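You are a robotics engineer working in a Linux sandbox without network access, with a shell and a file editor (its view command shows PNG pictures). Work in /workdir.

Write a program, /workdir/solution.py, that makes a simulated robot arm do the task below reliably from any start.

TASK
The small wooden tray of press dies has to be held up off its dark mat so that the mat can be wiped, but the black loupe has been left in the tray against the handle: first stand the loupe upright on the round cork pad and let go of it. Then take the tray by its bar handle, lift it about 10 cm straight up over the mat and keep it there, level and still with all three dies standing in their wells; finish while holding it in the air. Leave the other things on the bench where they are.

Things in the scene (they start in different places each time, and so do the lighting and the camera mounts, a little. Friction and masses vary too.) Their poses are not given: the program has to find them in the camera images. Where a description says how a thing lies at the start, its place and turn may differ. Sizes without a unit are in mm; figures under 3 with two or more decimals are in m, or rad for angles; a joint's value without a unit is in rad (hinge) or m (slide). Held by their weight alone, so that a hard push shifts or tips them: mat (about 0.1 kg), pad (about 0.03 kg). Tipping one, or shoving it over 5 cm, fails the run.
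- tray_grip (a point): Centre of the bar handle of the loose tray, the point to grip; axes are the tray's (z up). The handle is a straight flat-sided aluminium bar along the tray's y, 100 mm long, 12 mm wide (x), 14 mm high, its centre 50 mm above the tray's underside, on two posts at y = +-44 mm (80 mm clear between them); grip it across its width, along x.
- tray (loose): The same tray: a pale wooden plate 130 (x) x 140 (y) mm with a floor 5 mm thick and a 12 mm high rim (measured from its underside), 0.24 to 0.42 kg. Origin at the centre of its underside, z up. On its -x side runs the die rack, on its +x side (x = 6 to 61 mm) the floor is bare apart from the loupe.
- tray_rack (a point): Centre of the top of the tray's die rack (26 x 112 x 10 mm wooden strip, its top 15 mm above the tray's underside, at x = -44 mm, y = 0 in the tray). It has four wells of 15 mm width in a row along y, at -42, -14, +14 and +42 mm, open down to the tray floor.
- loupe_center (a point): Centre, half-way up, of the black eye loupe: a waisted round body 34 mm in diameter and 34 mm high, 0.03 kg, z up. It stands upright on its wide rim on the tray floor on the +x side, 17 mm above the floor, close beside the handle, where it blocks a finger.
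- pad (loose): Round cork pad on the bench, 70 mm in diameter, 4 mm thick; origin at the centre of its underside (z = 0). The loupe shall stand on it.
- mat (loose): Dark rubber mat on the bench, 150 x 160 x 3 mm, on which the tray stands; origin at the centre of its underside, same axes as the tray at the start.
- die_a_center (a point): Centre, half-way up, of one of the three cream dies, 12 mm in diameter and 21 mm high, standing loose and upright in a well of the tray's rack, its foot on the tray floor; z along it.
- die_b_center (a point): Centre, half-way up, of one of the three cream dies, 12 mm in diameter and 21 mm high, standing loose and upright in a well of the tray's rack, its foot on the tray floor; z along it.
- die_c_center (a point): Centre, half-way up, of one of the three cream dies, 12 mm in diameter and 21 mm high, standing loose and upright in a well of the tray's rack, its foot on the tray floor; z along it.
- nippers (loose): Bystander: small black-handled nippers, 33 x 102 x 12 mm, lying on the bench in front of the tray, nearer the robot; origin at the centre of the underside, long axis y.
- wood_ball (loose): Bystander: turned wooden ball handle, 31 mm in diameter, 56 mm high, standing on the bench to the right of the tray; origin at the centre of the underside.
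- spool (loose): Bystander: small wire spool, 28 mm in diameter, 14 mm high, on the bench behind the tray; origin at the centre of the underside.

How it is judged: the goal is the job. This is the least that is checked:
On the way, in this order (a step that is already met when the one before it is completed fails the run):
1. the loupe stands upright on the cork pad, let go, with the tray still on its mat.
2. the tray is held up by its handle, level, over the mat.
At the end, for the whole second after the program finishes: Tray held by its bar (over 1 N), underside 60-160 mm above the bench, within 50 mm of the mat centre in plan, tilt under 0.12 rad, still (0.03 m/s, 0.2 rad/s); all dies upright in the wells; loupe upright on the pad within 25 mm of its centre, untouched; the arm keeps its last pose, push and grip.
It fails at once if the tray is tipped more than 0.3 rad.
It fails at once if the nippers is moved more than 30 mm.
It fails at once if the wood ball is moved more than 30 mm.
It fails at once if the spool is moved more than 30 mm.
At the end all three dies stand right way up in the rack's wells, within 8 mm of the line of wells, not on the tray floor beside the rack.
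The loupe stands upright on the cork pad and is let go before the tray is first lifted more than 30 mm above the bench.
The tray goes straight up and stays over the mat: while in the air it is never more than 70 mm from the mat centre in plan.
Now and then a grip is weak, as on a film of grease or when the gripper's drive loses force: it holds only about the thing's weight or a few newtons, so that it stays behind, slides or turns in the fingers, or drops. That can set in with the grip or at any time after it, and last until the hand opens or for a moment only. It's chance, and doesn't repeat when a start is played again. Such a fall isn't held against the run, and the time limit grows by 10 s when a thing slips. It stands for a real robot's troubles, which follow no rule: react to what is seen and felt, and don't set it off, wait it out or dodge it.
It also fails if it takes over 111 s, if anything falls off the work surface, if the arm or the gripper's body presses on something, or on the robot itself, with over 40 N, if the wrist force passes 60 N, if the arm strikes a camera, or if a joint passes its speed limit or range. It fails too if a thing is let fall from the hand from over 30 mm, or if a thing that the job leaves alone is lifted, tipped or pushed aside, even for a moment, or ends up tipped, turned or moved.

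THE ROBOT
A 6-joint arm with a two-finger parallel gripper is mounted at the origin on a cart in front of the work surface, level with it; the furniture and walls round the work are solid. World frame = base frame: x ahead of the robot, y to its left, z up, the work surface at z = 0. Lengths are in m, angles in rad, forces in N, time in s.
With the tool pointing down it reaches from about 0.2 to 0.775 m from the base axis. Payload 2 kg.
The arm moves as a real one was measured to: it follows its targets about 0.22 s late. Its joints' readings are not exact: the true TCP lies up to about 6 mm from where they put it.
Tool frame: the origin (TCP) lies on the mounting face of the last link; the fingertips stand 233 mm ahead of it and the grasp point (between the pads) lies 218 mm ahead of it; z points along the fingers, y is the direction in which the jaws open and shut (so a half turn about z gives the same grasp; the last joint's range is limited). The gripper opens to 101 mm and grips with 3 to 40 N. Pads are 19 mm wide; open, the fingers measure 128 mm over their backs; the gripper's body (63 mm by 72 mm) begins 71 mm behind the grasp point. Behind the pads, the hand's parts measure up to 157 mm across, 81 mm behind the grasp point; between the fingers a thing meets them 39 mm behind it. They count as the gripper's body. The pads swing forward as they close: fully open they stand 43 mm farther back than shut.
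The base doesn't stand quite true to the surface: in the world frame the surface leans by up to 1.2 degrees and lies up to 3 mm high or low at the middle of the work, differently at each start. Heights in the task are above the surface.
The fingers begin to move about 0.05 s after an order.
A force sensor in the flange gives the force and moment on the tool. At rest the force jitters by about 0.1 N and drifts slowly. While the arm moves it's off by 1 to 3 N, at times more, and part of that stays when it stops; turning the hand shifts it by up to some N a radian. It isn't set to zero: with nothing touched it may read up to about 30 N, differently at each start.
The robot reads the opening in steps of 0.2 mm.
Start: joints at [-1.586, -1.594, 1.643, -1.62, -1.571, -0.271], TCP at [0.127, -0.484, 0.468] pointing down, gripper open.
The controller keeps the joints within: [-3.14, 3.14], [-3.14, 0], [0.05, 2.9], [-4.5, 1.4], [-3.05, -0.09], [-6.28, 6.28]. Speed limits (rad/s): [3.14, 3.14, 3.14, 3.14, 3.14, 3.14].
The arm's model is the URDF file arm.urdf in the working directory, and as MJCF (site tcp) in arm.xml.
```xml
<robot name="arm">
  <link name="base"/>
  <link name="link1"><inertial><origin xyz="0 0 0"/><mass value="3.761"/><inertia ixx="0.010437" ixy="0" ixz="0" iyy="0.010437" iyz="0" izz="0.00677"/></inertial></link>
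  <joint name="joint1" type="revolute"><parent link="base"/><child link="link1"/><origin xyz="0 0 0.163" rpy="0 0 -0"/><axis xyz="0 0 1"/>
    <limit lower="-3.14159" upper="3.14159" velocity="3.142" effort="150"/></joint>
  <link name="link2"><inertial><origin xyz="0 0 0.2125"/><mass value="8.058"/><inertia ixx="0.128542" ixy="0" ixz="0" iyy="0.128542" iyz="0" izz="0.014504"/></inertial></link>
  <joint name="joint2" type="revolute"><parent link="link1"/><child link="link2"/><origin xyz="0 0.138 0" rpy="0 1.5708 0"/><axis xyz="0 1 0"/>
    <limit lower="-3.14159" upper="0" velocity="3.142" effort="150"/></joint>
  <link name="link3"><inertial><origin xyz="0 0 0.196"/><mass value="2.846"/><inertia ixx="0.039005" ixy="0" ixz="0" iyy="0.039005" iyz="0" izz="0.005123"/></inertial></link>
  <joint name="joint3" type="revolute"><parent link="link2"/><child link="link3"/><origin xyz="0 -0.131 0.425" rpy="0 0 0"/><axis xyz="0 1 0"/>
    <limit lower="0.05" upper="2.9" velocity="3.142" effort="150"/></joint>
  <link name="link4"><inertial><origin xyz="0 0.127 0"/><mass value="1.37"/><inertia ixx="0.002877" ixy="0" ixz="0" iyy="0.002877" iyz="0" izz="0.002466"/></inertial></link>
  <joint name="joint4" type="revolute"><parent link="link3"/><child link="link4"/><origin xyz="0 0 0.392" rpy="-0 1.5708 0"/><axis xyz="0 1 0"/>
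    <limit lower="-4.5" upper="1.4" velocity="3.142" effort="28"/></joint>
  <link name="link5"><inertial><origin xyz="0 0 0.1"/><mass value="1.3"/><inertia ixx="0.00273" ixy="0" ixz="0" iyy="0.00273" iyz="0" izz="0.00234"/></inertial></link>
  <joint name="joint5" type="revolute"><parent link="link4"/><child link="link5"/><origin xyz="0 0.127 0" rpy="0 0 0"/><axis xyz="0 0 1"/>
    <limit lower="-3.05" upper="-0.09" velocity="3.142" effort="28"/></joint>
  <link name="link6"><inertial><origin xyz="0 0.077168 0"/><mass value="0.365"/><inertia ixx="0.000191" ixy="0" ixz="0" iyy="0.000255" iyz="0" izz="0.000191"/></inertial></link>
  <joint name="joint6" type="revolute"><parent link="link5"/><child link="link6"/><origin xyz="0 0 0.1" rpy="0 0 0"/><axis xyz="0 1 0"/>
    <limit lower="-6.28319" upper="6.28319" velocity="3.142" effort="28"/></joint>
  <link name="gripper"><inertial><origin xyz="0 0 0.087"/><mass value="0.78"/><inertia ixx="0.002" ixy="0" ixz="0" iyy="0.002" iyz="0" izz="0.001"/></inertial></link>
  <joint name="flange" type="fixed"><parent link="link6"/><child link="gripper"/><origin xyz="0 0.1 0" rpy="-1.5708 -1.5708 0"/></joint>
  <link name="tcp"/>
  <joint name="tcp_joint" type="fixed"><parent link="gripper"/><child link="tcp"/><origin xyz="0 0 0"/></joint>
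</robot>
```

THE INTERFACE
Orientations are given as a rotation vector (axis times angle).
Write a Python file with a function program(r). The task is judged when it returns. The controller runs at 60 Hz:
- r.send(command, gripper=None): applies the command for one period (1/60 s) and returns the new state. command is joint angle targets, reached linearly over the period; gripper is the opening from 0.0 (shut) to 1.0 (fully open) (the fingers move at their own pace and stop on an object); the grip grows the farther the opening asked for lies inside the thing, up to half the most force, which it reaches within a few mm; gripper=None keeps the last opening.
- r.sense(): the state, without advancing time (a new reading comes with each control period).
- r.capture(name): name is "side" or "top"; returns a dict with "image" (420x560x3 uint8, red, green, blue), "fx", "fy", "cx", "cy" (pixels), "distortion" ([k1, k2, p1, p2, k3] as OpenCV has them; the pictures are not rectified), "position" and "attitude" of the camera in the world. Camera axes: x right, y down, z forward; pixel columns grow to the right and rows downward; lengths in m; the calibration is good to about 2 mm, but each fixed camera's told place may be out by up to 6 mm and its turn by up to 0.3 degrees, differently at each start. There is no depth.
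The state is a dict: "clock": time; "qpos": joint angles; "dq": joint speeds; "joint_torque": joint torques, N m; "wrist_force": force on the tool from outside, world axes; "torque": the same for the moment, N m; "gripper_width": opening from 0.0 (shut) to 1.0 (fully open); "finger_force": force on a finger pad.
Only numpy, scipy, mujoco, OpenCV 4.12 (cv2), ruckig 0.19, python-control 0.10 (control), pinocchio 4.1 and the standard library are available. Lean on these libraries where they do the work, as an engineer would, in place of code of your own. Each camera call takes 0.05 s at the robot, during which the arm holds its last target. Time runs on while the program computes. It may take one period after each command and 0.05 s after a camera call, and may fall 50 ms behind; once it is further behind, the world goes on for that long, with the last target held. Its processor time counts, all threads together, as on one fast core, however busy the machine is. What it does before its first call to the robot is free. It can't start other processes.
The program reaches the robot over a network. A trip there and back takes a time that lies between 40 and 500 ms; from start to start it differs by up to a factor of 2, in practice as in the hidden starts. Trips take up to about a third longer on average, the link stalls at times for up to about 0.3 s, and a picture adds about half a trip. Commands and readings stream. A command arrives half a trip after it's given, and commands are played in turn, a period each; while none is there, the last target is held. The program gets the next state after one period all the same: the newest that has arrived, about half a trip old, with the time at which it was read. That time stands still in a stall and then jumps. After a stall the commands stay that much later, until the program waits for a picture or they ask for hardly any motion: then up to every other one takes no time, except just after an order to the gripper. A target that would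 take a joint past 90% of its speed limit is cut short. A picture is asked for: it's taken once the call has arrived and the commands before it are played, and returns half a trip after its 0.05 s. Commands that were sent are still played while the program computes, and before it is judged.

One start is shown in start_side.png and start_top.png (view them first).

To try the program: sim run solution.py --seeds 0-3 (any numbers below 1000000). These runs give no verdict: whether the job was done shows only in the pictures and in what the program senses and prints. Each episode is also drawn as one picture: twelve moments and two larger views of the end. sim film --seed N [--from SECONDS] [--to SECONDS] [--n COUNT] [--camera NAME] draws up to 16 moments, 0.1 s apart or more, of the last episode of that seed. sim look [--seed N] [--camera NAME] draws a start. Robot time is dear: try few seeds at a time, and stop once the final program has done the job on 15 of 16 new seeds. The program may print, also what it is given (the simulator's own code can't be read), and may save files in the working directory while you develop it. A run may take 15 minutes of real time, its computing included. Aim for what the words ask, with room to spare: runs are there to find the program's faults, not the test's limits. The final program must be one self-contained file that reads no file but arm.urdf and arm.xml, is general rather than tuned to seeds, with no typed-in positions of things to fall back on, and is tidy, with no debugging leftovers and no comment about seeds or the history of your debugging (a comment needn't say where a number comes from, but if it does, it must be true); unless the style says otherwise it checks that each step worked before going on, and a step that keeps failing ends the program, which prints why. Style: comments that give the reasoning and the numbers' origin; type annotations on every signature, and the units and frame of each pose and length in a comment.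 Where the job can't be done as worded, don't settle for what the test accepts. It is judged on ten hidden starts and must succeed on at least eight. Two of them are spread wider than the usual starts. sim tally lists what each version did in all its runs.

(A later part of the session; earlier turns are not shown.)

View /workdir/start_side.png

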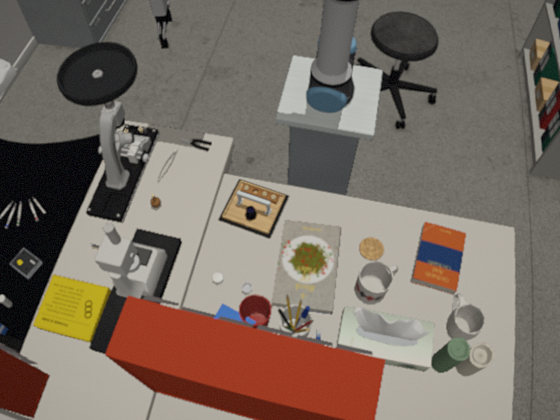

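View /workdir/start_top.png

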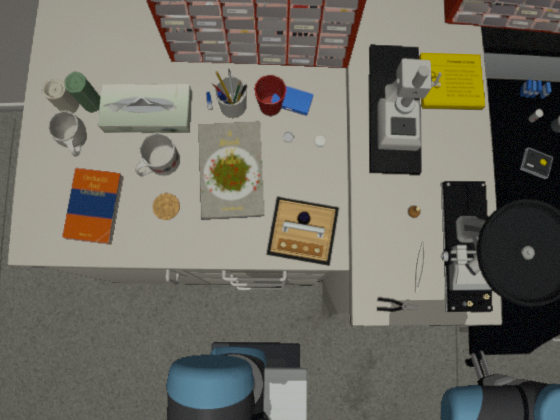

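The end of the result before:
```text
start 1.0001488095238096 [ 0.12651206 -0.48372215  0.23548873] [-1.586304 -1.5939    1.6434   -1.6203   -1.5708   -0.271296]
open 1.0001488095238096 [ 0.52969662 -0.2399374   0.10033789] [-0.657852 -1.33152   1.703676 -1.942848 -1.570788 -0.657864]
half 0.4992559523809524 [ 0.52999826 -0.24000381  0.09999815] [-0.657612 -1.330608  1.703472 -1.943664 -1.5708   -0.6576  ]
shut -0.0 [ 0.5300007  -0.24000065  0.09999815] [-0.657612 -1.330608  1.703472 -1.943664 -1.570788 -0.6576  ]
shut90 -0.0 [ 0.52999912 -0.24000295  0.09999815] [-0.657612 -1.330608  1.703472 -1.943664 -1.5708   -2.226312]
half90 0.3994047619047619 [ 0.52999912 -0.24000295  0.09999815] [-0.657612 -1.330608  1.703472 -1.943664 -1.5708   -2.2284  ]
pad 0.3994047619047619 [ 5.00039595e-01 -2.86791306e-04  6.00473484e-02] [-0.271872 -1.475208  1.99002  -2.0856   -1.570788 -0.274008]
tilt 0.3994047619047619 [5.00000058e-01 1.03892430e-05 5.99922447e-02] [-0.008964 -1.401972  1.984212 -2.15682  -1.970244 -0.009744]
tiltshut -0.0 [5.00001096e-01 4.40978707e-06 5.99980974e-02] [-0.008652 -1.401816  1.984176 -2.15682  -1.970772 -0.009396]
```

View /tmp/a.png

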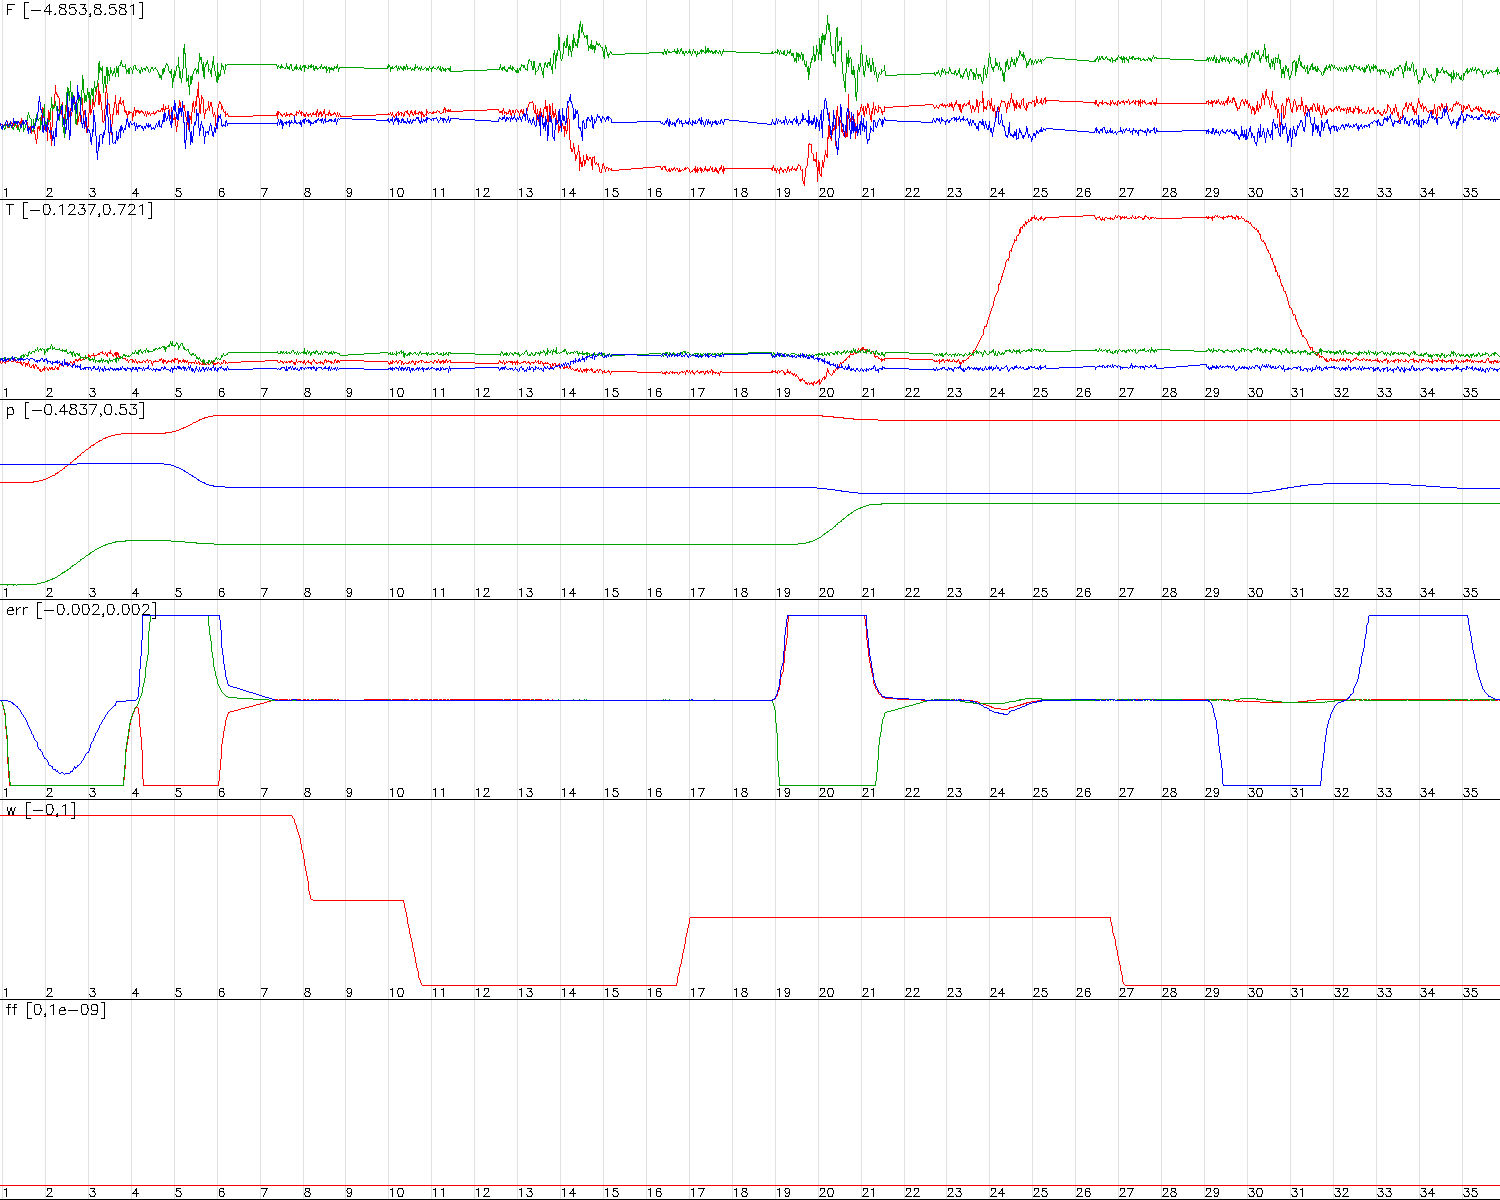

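```bash
cd /workdir; cat > vision.py <<'E'
from __future__ import annotations

from dataclasses import dataclass, replace
from typing import Any, Callable

import cv2
import numpy as np
from scipy.optimize import least_squares
from scipy.spatial.transform import Rotation

Array = np.ndarray
Part = tuple[str, Array]

MAT_SIZE = (0.150, 0.160, 0.003)
TRAY_SIZE = (0.130, 0.140, 0.012)
TRAY_FLOOR = 0.005
BAR_SIZE = (0.012, 0.100, 0.014)
BAR_Z = 0.050
RACK_X = -0.044
WELLS_Y = (-0.042, -0.014, 0.014, 0.042)
PAD_RADIUS, PAD_HEIGHT = 0.035, 0.004
LOUPE_RADIUS, LOUPE_HEIGHT = 0.017, 0.034
BLUR = 0.5

def turn(yaw):
    return Rotation.from_euler("z", yaw).as_matrix()

@dataclass(frozen=True)
class View:
    image: Array
    matrix: Array
    distortion: Array
    position: Array
    axes: Array

    @staticmethod
    def of(shot):
        matrix = np.array([[shot["fx"], 0, shot["cx"]], [0, shot["fy"], shot["cy"]], [0, 0, 1]])
        return View(shot["image"].astype(np.float32), matrix, np.asarray(shot["distortion"], float),
                    np.asarray(shot["position"], float), Rotation.from_rotvec(shot["attitude"]).as_matrix())

    def project(self, points):
        local = (np.atleast_2d(points) - self.position) @ self.axes
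        return cv2.projectPoints(local, np.zeros(3), np.zeros(3), self.matrix, self.distortion)[0][:, 0]

    def at_height(self, point, z):
        ray = point - self.position
        return point + ray * (z - point[2]) / ray[2]

    def plan(self, z):
        to_camera = self.axes.T @ np.column_stack([[CELL, 0, 0], [0, CELL, 0], np.r_[PLAN_CORNER, z] - self.position])
        maps = cv2.initUndistortRectifyMap(self.matrix, self.distortion, np.linalg.inv(to_camera), np.eye(3), PLAN_CELLS, cv2.CV_32FC1)
        return cv2.remap(self.image, *maps, cv2.INTER_LINEAR, borderMode=cv2.BORDER_REPLICATE)

CELL=0.003
PLAN_CORNER=np.array([0.15,-0.72]); PLAN_CELLS=(240,480)

def box(centre, size):
    signs = np.array([(x, y, z) for x in (-1, 1) for y in (-1, 1) for z in (-1, 1)])
    return np.asarray(centre) + signs * np.asarray(size) / 2

def disc(centre, radius):
    a = np.linspace(0, 2 * np.pi, 16, endpoint=False)
    return np.asarray(centre) + radius * np.column_stack([np.cos(a), np.sin(a), 0 * a])

def placed(parts, origin, axes):
    return [(name, origin + points @ axes.T) for name, points in parts]

def coverage(outline, pixels):
    hull = cv2.convexHull(outline.astype(np.float32))[:, 0]
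    edges = np.roll(hull, -1, axis=0) - hull
    normals = np.column_stack([edges[:, 1], -edges[:, 0]]) / (np.linalg.norm(edges, axis=1, keepdims=True) + 1e-9)
    outside = (normals @ pixels.T - (normals * hull).sum(axis=1, keepdims=True)).max(axis=0)
    return 0.5 - 0.5 * np.tanh(outside / (2 * BLUR))

def paint(parts, project, pixels):
    layers = {}
    free = np.ones(len(pixels))
    for name, points in reversed(parts):
        share = free * coverage(project(points), pixels)
        layers[name] = layers.get(name, 0) + share
        free = free - share
    layers["ground"] = free
    return layers

def pixels_round(view, points, margin):
    mask = np.zeros(view.image.shape[:2], np.uint8)
    cv2.fillConvexPoly(mask, cv2.convexHull(np.round(view.project(points)).astype(np.int32)), 1)
    mask = cv2.dilate(mask, cv2.getStructuringElement(cv2.MORPH_ELLIPSE, (2 * margin + 1,) * 2))
    return np.argwhere(mask)[:, ::-1]

DBG=[]
def fit(view, model, guess, margin=3):
    pixels = pixels_round(view, np.vstack([p for _, p in model(guess)]), margin)
    seen = view.image[pixels[:, 1], pixels[:, 0]]
    def residual(step):
        shares = np.column_stack(list(paint(model(guess + step-1), view.project, pixels).values()))
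        colours = np.linalg.solve(shares.T @ shares + 1e-3 * np.eye(shares.shape[1]), shares.T @ seen)
        return (shares @ colours - seen).ravel()
    best = least_squares(residual, np.ones(len(guess)), diff_step=1e-4, x_scale='jac', loss="soft_l1", f_scale=15, ftol=1e-4, max_nfev=15)
    DBG.append((pixels,seen,best.fun.reshape(-1,3)+seen,best.nfev))
    return guess + best.x-1, 1 - (best.fun ** 2).sum() / ((seen - seen.mean(axis=0)) ** 2).sum()

def tray_parts():
    parts = [("wood", box((0, 0, TRAY_SIZE[2] / 2), TRAY_SIZE)),
             ("rack", box((RACK_X, 0, 0.010), (0.026, 0.112, 0.010)))]
    parts += [(f"well{i}", disc((RACK_X, y, 0.021), 0.006)) for i, y in enumerate(WELLS_Y)]
    parts += [("post", box((0, y, 0.025), (0.010, 0.010, 0.040))) for y in (-0.044, 0.044)]
    return parts + [("bar", box((0, 0, BAR_Z), BAR_SIZE))]
TRAY=tray_parts()
MAT=[("mat", box((0, 0, -MAT_SIZE[2] / 2), MAT_SIZE))]
def loupe_parts(r0=.017,h0=.008,r1=.012,r2=.013):
    return [("loupe", np.vstack([disc((0, 0, 0), r0), disc((0, 0, h0), r0), disc((0,0,.02),r1)])),
     ("loupe", np.vstack([disc((0, 0, .02), r1), disc((0, 0, .034), r2)])),("lens",disc((0,0,.034),r2*.85))]
LOUPE=loupe_parts()
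PAD=[("cork",np.vstack([disc((0,0,0),PAD_RADIUS),disc((0,0,PAD_HEIGHT),PAD_RADIUS)]))]
COLOURS={"ground":(175,170,160),"mat":(30,30,30),"wood":(195,155,95),"rack":(145,95,45),"well":(180,170,120),"post":(170,175,175),"bar":(170,175,175),"cork":(190,135,80)}

def template(parts, half):
    n=int(half/CELL); g=np.argwhere(np.ones((2*n+1,2*n+1)))[:,::-1]-n
    layers=paint(parts,lambda p:p[:,:2]/CELL,g)
    return sum(np.outer(s,COLOURS[k.rstrip('0123')]) for k,s in layers.items()).reshape(2*n+1,2*n+1,3).astype(np.float32)
def features(img):
    return cv2.merge([img.mean(axis=2),2*(img[...,0]-img[...,2])])
def search(plan,t):
    _,score,_,at=cv2.minMaxLoc(cv2.matchTemplate(features(plan),features(t),cv2.TM_CCOEFF_NORMED))
    return score,PLAN_CORNER+(np.array(at)+len(t)//2)*CELL
YAWS=np.arange(-np.pi,np.pi,np.pi/18)
TT=[template(placed(MAT+TRAY,np.zeros(3),turn(y)),.09) for y in YAWS]
TP=template(PAD,.045)
E
cat > t1.py <<'E'
from vision import *; import vision, tools, time
np.set_printoptions(precision=1,suppress=True,linewidth=200)
def show(k):
    px,seen,m,n=DBG[k]; lo=px.min(0); a=np.zeros((80,160,3)); q=px-lo; a[q[:,1],q[:,0]]=seen; a[q[:,1],q[:,0]+80]=m; return np.clip(a,0,255).astype(np.uint8)
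ims=[]
for d in tools.load():
  row=[]
  for n in ('top','side'):
    v=View.of(d[n][0]); t0=time.process_time(); pl=v.plan(.01)
    res=[search(pl,t) for t in TT]; k=int(np.argmax([r[0] for r in res])); sc,xy=res[k]; ps,pxy=search(v.plan(.004),TP); t1=time.process_time()
    z=.003
    m0=lambda p: placed(MAT,np.r_[p[:2]+p[3:5],z],turn(p[2]))+placed(TRAY,np.r_[p[:2],z],turn(p[2]))
    # darkest spot
    g=np.array([(x,y,.022) for x in np.arange(.02,.05,.003) for y in np.arange(-.05,.05,.003)])@turn(YAWS[k]).T+np.r_[xy,z]
    uv=np.round(v.project(g)).astype(int); l=g[np.argmin(cv2.GaussianBlur(v.image.mean(2),(0,0),2.5)[uv[:,1],uv[:,0]])]
    def m(p):
        a=m0(p); lp=placed(LOUPE,np.r_[p[5:7],z+.005],np.eye(3)); return a[:-1]+lp+a[-1:]
    p,q=fit(v,m,np.r_[xy,YAWS[k],0,0,l[:2]]); t2=time.process_time(); row.append(show(-1)); nf=DBG[-1][3]
    pp,pq=fit(v,lambda p:placed(PAD,np.r_[p,0],np.eye(3)),pxy)
    print(n[:3],'%.2f flip %.2f pad %.2f'%(sc,res[(k+18)%36][0],ps),p[:2]*1e3,'yaw %.1f'%np.degrees(p[2]),'mat',p[3:5]*1e3,'loupe',(p[5:7]-p[:2])@turn(p[2])[:2,:2]*1e3,'q %.2f'%q,'pad',pp*1e3,'%.2f'%pq,'t %.2f %.2f'%(t1-t0,t2-t1),nf)
  ims.append(np.hstack(row))
cv2.imwrite('/tmp/a.png',cv2.resize(np.vstack(ims[:5]),None,fx=4,fy=4,interpolation=cv2.INTER_CUBIC)[...,::-1])
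E
OMP_NUM_THREADS=1 OPENBLAS_NUM_THREADS=1 python t1.py
```

View /tmp/a.png

```text
Traceback (most recent call last):
  File "/workdir/t1.py", line 18, in <module>
    p,q=fit(v,m,np.r_[xy,YAWS[k],0,0,l[:2]]); t2=time.process_time(); row.append(show(-1)); nf=DBG[-1][3]
                                                                                 ~~~~^^^^
  File "/workdir/t1.py", line 4, in show
    px,seen,m,n=DBG[k]; lo=px.min(0); a=np.zeros((80,160,3)); q=px-lo; a[q[:,1],q[:,0]]=seen; a[q[:,1],q[:,0]+80]=m; return np.clip(a,0,255).astype(np.uint8)
                                                                       ~^^^^^^^^^^^^^^^
IndexError: index 80 is out of bounds for axis 0 with size 80
```

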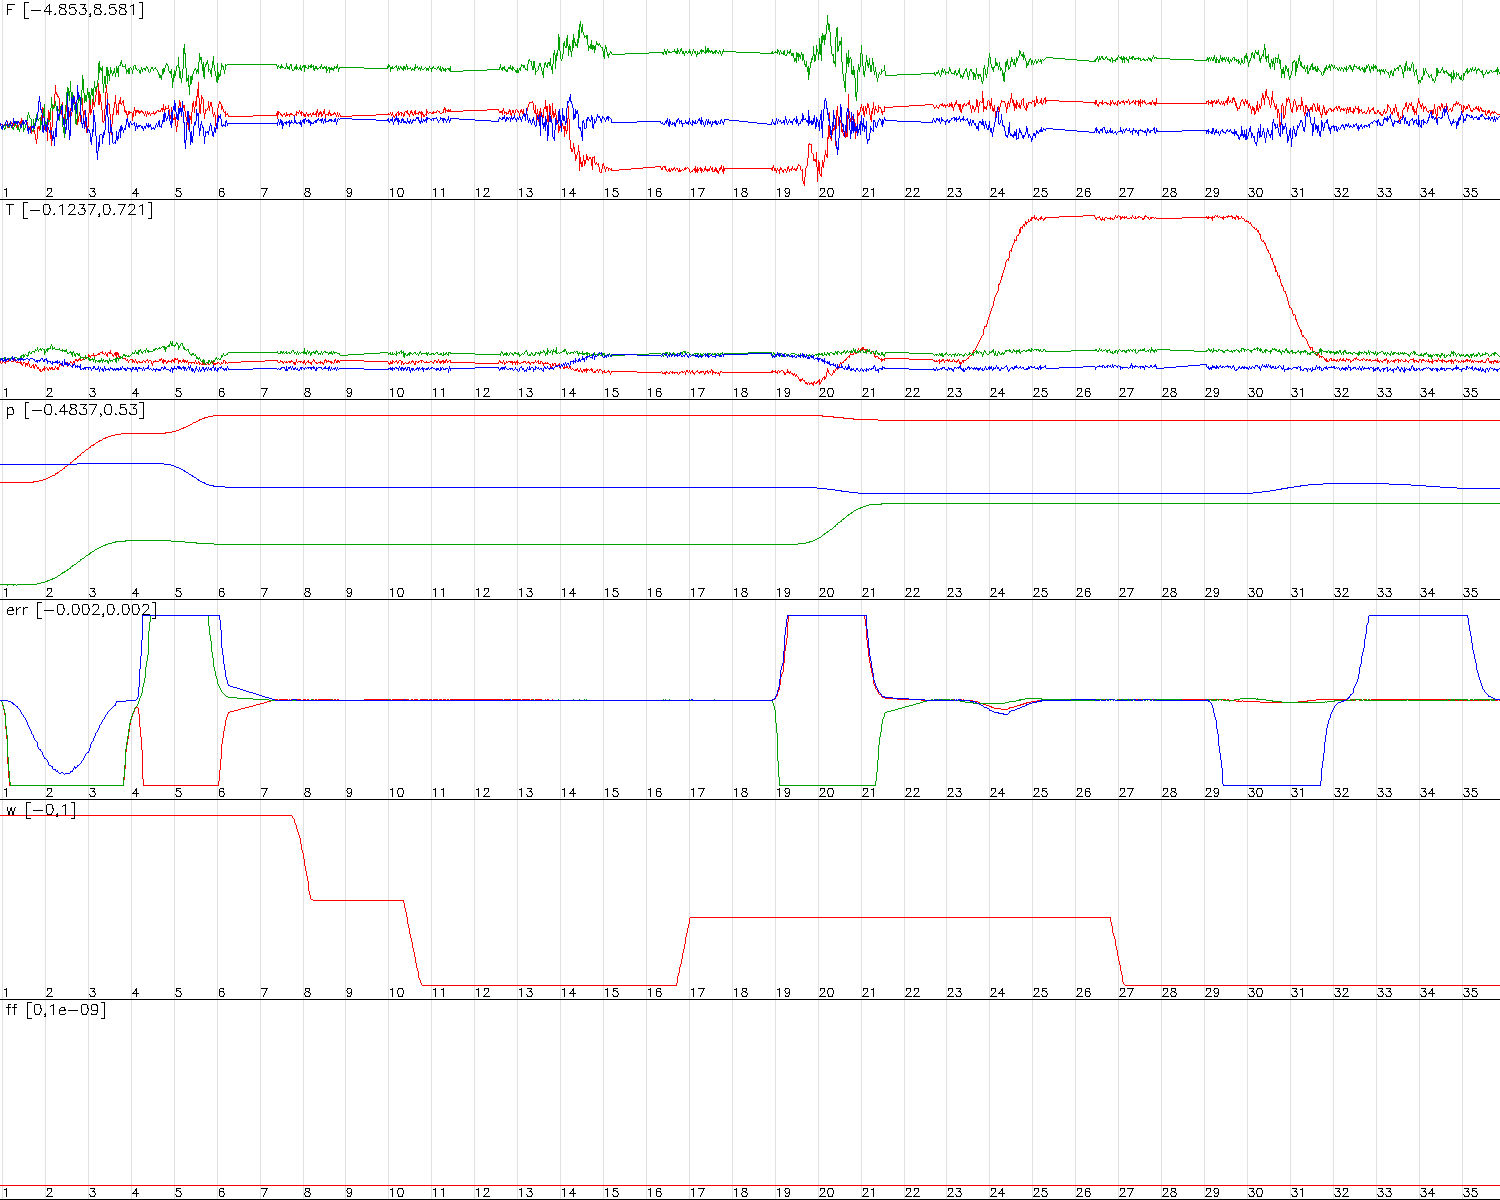

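```bash
cd /workdir; sed -i 's/(80,160,3)/(95,190,3)/; s/+80\]/+95]/; s/ims\[:5\]/ims[3:7]/' t1.py; OMP_NUM_THREADS=1 OPENBLAS_NUM_THREADS=1 python t1.py
```

View /tmp/a.png

```text
top 0.77 flip 0.75 pad 0.96 [ 529.7 -311.4] yaw 15.4 mat [-0.4  0.5] loupe [27.7  6.4] q 0.90 pad [435.7 -69.8] 0.96 t 2.23 0.70 9
sid 0.58 flip 0.57 pad 0.94 [ 527.5 -307.5] yaw 15.3 mat [2.7 1.1] loupe [32.6  4.6] q 0.73 pad [440.8 -64.4] 0.91 t 2.42 0.79 9
top 0.81 flip 0.80 pad 0.98 [ 502.  -167.1] yaw 20.6 mat [-0.6 -0. ] loupe [26.8 -1.4] q 0.88 pad [450.9 150.1] 0.91 t 2.84 1.00 12
sid 0.63 flip 0.62 pad 0.99 [ 503.8 -176.2] yaw 20.5 mat [1.5 0.4] loupe [29.8 -2.5] q 0.85 pad [456.3 142.2] 0.93 t 2.38 0.69 7
top 0.80 flip 0.77 pad 0.98 [ 587.8 -204.5] yaw 2.3 mat [-0.6 -0.2] loupe [12.5  3. ] q 0.86 pad [443.7 136.6] 0.90 t 2.48 0.44 6
sid 0.65 flip 0.62 pad 0.97 [ 591.5 -199.1] yaw 2.9 mat [1.4 0.6] loupe [17.   1.8] q 0.81 pad [447.5 139.3] 0.90 t 1.91 0.32 5
top 0.79 flip 0.78 pad 0.95 [ 535.7 -279.1] yaw -21.1 mat [-0.8  0.3] loupe [25.3 -7.5] q 0.91 pad [477.8 145.4] 0.95 t 2.50 0.64 6
sid 0.65 flip 0.64 pad 0.94 [ 527.2 -275.8] yaw -20.8 mat [1.3 1.2] loupe [27.4 -5.3] q 0.85 pad [467.  148.3] 0.96 t 2.62 0.47 5
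top 0.76 flip 0.75 pad 0.98 [ 524.6 -280.6] yaw 163.1 mat [-1.1  0.2] loupe [46.7 12.9] q 0.73 pad [553.5 252.6] 0.95 t 2.72 1.47 13
sid 0.63 flip 0.63 pad 0.92 [ 527.1 -286.3] yaw 163.5 mat [1.5 1.1] loupe [34.3 10.2] q 0.72 pad [557.  249.8] 0.62 t 2.49 0.38 6
top 0.78 flip 0.77 pad 0.98 [ 524.7 -187.4] yaw -10.0 mat [-0.6 -0.3] loupe [27.8  0.1] q 0.84 pad [494.2 172.1] 0.93 t 2.15 0.74 7
sid 0.61 flip 0.60 pad 0.98 [ 523.8 -188.3] yaw -9.3 mat [ 2.1 -0.2] loupe [32.5  0.8] q 0.79 pad [491.2 172.5] 0.92 t 2.24 0.58 6
top 0.70 flip 0.69 pad 0.98 [ 605.2 -264.2] yaw -13.3 mat [-0.4 -0.7] loupe [25.5 -8.8] q 0.64 pad [522.3 239.4] 0.96 t 2.73 1.10 11
sid 0.57 flip 0.56 pad 0.96 [ 604.8 -257.1] yaw -13.6 mat [ 1.6 -0.3] loupe [30.1 -6.9] q 0.63 pad [526.4 246.4] 0.96 t 2.75 1.01 11
top 0.76 flip 0.75 pad 0.97 [ 513.8 -167.5] yaw -4.2 mat [-0.2  0.3] loupe [23.5 -1.9] q 0.91 pad [462.4 163.9] 0.93 t 2.73 0.68 12
sid 0.60 flip 0.58 pad 0.96 [ 507.  -167.4] yaw -3.9 mat [2.6 0.3] loupe [28.6 -2.1] q 0.83 pad [457.  163.9] 0.94 t 2.72 0.66 7
```

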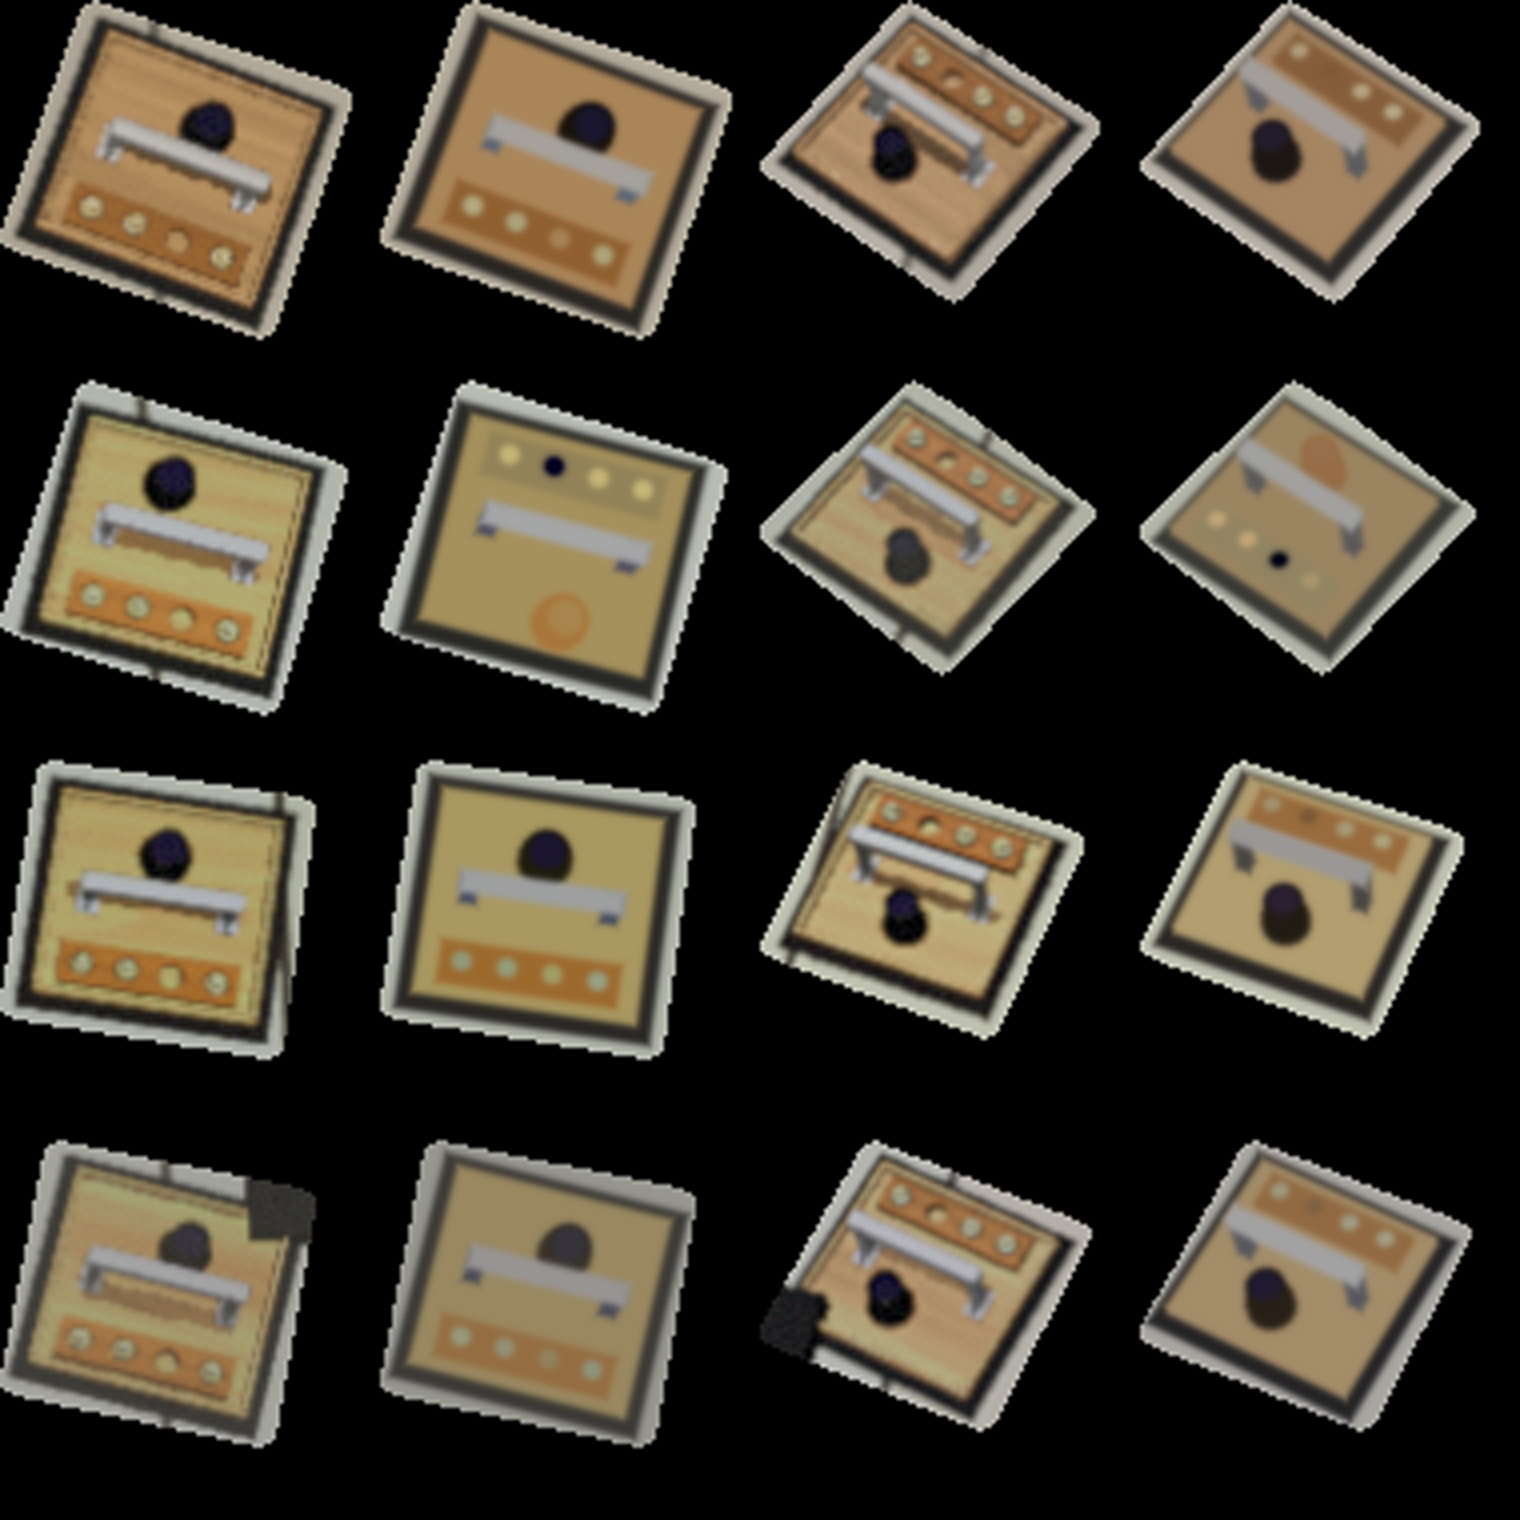

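```bash
cd /workdir; python - <<'E'
s=open('vision.py').read()
s=s.replace("""        colours = np.linalg.solve(shares.T @ shares + 1e-3 * np.eye(shares.shape[1]), shares.T @ seen)
        return (shares @ colours - seen).ravel()""","""        colours = np.linalg.solve(shares.T @ shares + 1e-3 * np.eye(shares.shape[1]), shares.T @ (seen/255)**GAMMA)
        return (255*np.maximum(shares @ colours,1e-3)**(1/GAMMA) - seen).ravel()""").replace("BLUR = 0.5","BLUR = 0.45\nGAMMA=2.2")
s=s.replace('''    parts = [("wood", box((0, 0, TRAY_SIZE[2] / 2), TRAY_SIZE)),
             ("rack", box((RACK_X, 0, 0.010), (0.026, 0.112, 0.010)))]''','''    parts = solid("wood", (0, 0, TRAY_SIZE[2] / 2), TRAY_SIZE)+solid("rack", (RACK_X, 0, 0.010), (0.026, 0.112, 0.010))''')
s=s.replace('''parts + [("bar", box((0, 0, BAR_Z), BAR_SIZE))]''','''parts + solid("bar", (0, 0, BAR_Z), BAR_SIZE)''')
s=s.replace("def tray_parts","def solid(name,c,size):\n    b=box(c,size); return [(name+' side',b),(name,b[1::2])]\ndef tray_parts").replace("k.rstrip('0123')","k.split()[0].rstrip('0123')")
open('vision.py','w').write(s)
E
cat > t2.py <<'E'
from vision import *; import vision, tools, time
np.set_printoptions(precision=1,suppress=True,linewidth=200)
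init=[(529,-310,15.4,28,6),(502,-170,20.5,28,-2),(589,-202,2.5,15,3),(531,-277,-21,26,-7),(525,-283,-17,35,10),(524,-188,-10,29,0),(605,-260,-13,27,-8),(510,-167,-4,25,-2)]
def show(k):
    px,seen,m,n=DBG[k]; lo=px.min(0); a=np.zeros((95,190,3)); q=px-lo; a[q[:,1],q[:,0]]=seen; a[q[:,1],q[:,0]+95]=m; return np.clip(a,0,255).astype(np.uint8)
D=tools.load(); z=.003
def run(i,n,shape=False):
    v=View.of(D[i][n][0]); x,y,a,lx,ly=init[i]
    def m(p):
        a=placed(MAT,np.r_[p[:2]+p[3:5],z],turn(p[2]))+placed(TRAY,np.r_[p[:2],z],turn(p[2]))
        lp=placed(loupe_parts(*p[7:]),np.r_[p[:2],z]+turn(p[2])@np.r_[p[5:7],.005],np.eye(3)); return a[:-2]+lp+a[-2:]
    g=np.r_[x/1e3,y/1e3,np.radians(a),0,0,lx/1e3,ly/1e3]
    g=fit(v,m,g)[0]
    if shape: g=np.r_[g,.017,.008,.012,.013]
    return fit(v,m,g)
for g,b in ((1,.45),(1.5,.45),(2.2,.45),(2.2,.35),(1,.35)):
    vision.GAMMA=g; vision.BLUR=b; print(g,b,[round(run(i,n)[1],3) for i in (0,3) for n in ('top','side')])
vision.GAMMA=2.2; vision.BLUR=.35
ims=[]
for i in range(8):
    row=[]
    for n in ('top','side'):
        p,q=run(i,n,True); print(i,n[:3],p*1e3,round(q,2)); row.append(show(-1))
    ims.append(np.hstack(row))
cv2.imwrite('/tmp/a.png',cv2.resize(np.vstack(ims[1:5]),None,fx=4,fy=4,interpolation=cv2.INTER_CUBIC)[...,::-1])
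E
OMP_NUM_THREADS=1 OPENBLAS_NUM_THREADS=1 python t2.py
```

View /tmp/a.png

```text
1 0.45 [np.float64(0.924), np.float64(0.814), np.float64(0.938), np.float64(0.878)]
1.5 0.45 [np.float64(0.933), np.float64(0.828), np.float64(0.946), np.float64(0.891)]
2.2 0.45 [np.float64(0.937), np.float64(0.838), np.float64(0.947), np.float64(0.902)]
2.2 0.35 [np.float64(0.936), np.float64(0.832), np.float64(0.945), np.float64(0.892)]
1 0.35 [np.float64(0.922), np.float64(0.814), np.float64(0.934), np.float64(0.872)]
0 top [ 528.9 -310.8  269.3    0.4   -0.1   30.4    4.2   17.1    0.    11.6   11.5] 0.94
0 sid [ 531.5 -305.8  266.1   -0.1   -0.2   29.     4.    16.6    1.9    4.7   13.2] 0.84
1 top [ 501.6 -167.   359.1   -0.2   -0.    28.    -2.    17.     8.    12.6   13. ] 0.91
1 sid [ 506.8 -175.3  358.    -1.1   -0.3   26.5   -2.6   17.5    0.2   -2.8   11.8] 0.89
2 top [ 586.9 -204.4   39.7    0.4   -0.3   10.2    3.    20.7    0.1    8.4   19.1] 0.89
2 sid [ 594.7 -198.2   50.3   -1.    -0.3   14.1    1.3   17.6   16.9   -2.     9.7] 0.85
3 top [ 534.7 -278.6 -369.4    0.1   -0.2   27.9   -7.9   17.3    3.7   13.8   12.9] 0.94
3 sid [ 529.7 -273.9 -360.2   -0.7   -0.2   26.4   -8.    17.1    6.7   11.5   12.8] 0.89
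4 top [ 523.6 -280.  -294.7   -0.2   -0.4   35.5   12.8   16.7    3.2   13.4   12.1] 0.93
4 sid [ 529.8 -284.6 -287.4   -1.    -0.4   35.7   12.9   16.5    8.3   -0.9   11.9] 0.91
5 top [ 523.6 -187.3 -175.3    0.4   -0.1   30.8    0.1   16.9    4.9   13.5   12.4] 0.88
5 sid [ 527.6 -187.5 -161.5   -0.7   -0.5   29.7   -0.9   16.9    0.2   -0.2   12.8] 0.85
6 top [ 604.3 -264.1 -233.6    0.1   -0.6   29.1   -9.2   17.5   -0.5   10.8   11.8] 0.69
6 sid [ 606.9 -255.8 -238.2   -0.6   -0.8   27.9   -9.3   16.6    5.4   -3.5   11.5] 0.68
7 top [ 512.8 -167.5  -73.4    0.8    0.3   26.6   -2.    16.8    4.6   13.7   12.5] 0.94
7 sid [ 510.8 -166.9  -68.    -0.4   -0.1   26.1   -2.7   16.4    3.5    3.    13.4] 0.89
```

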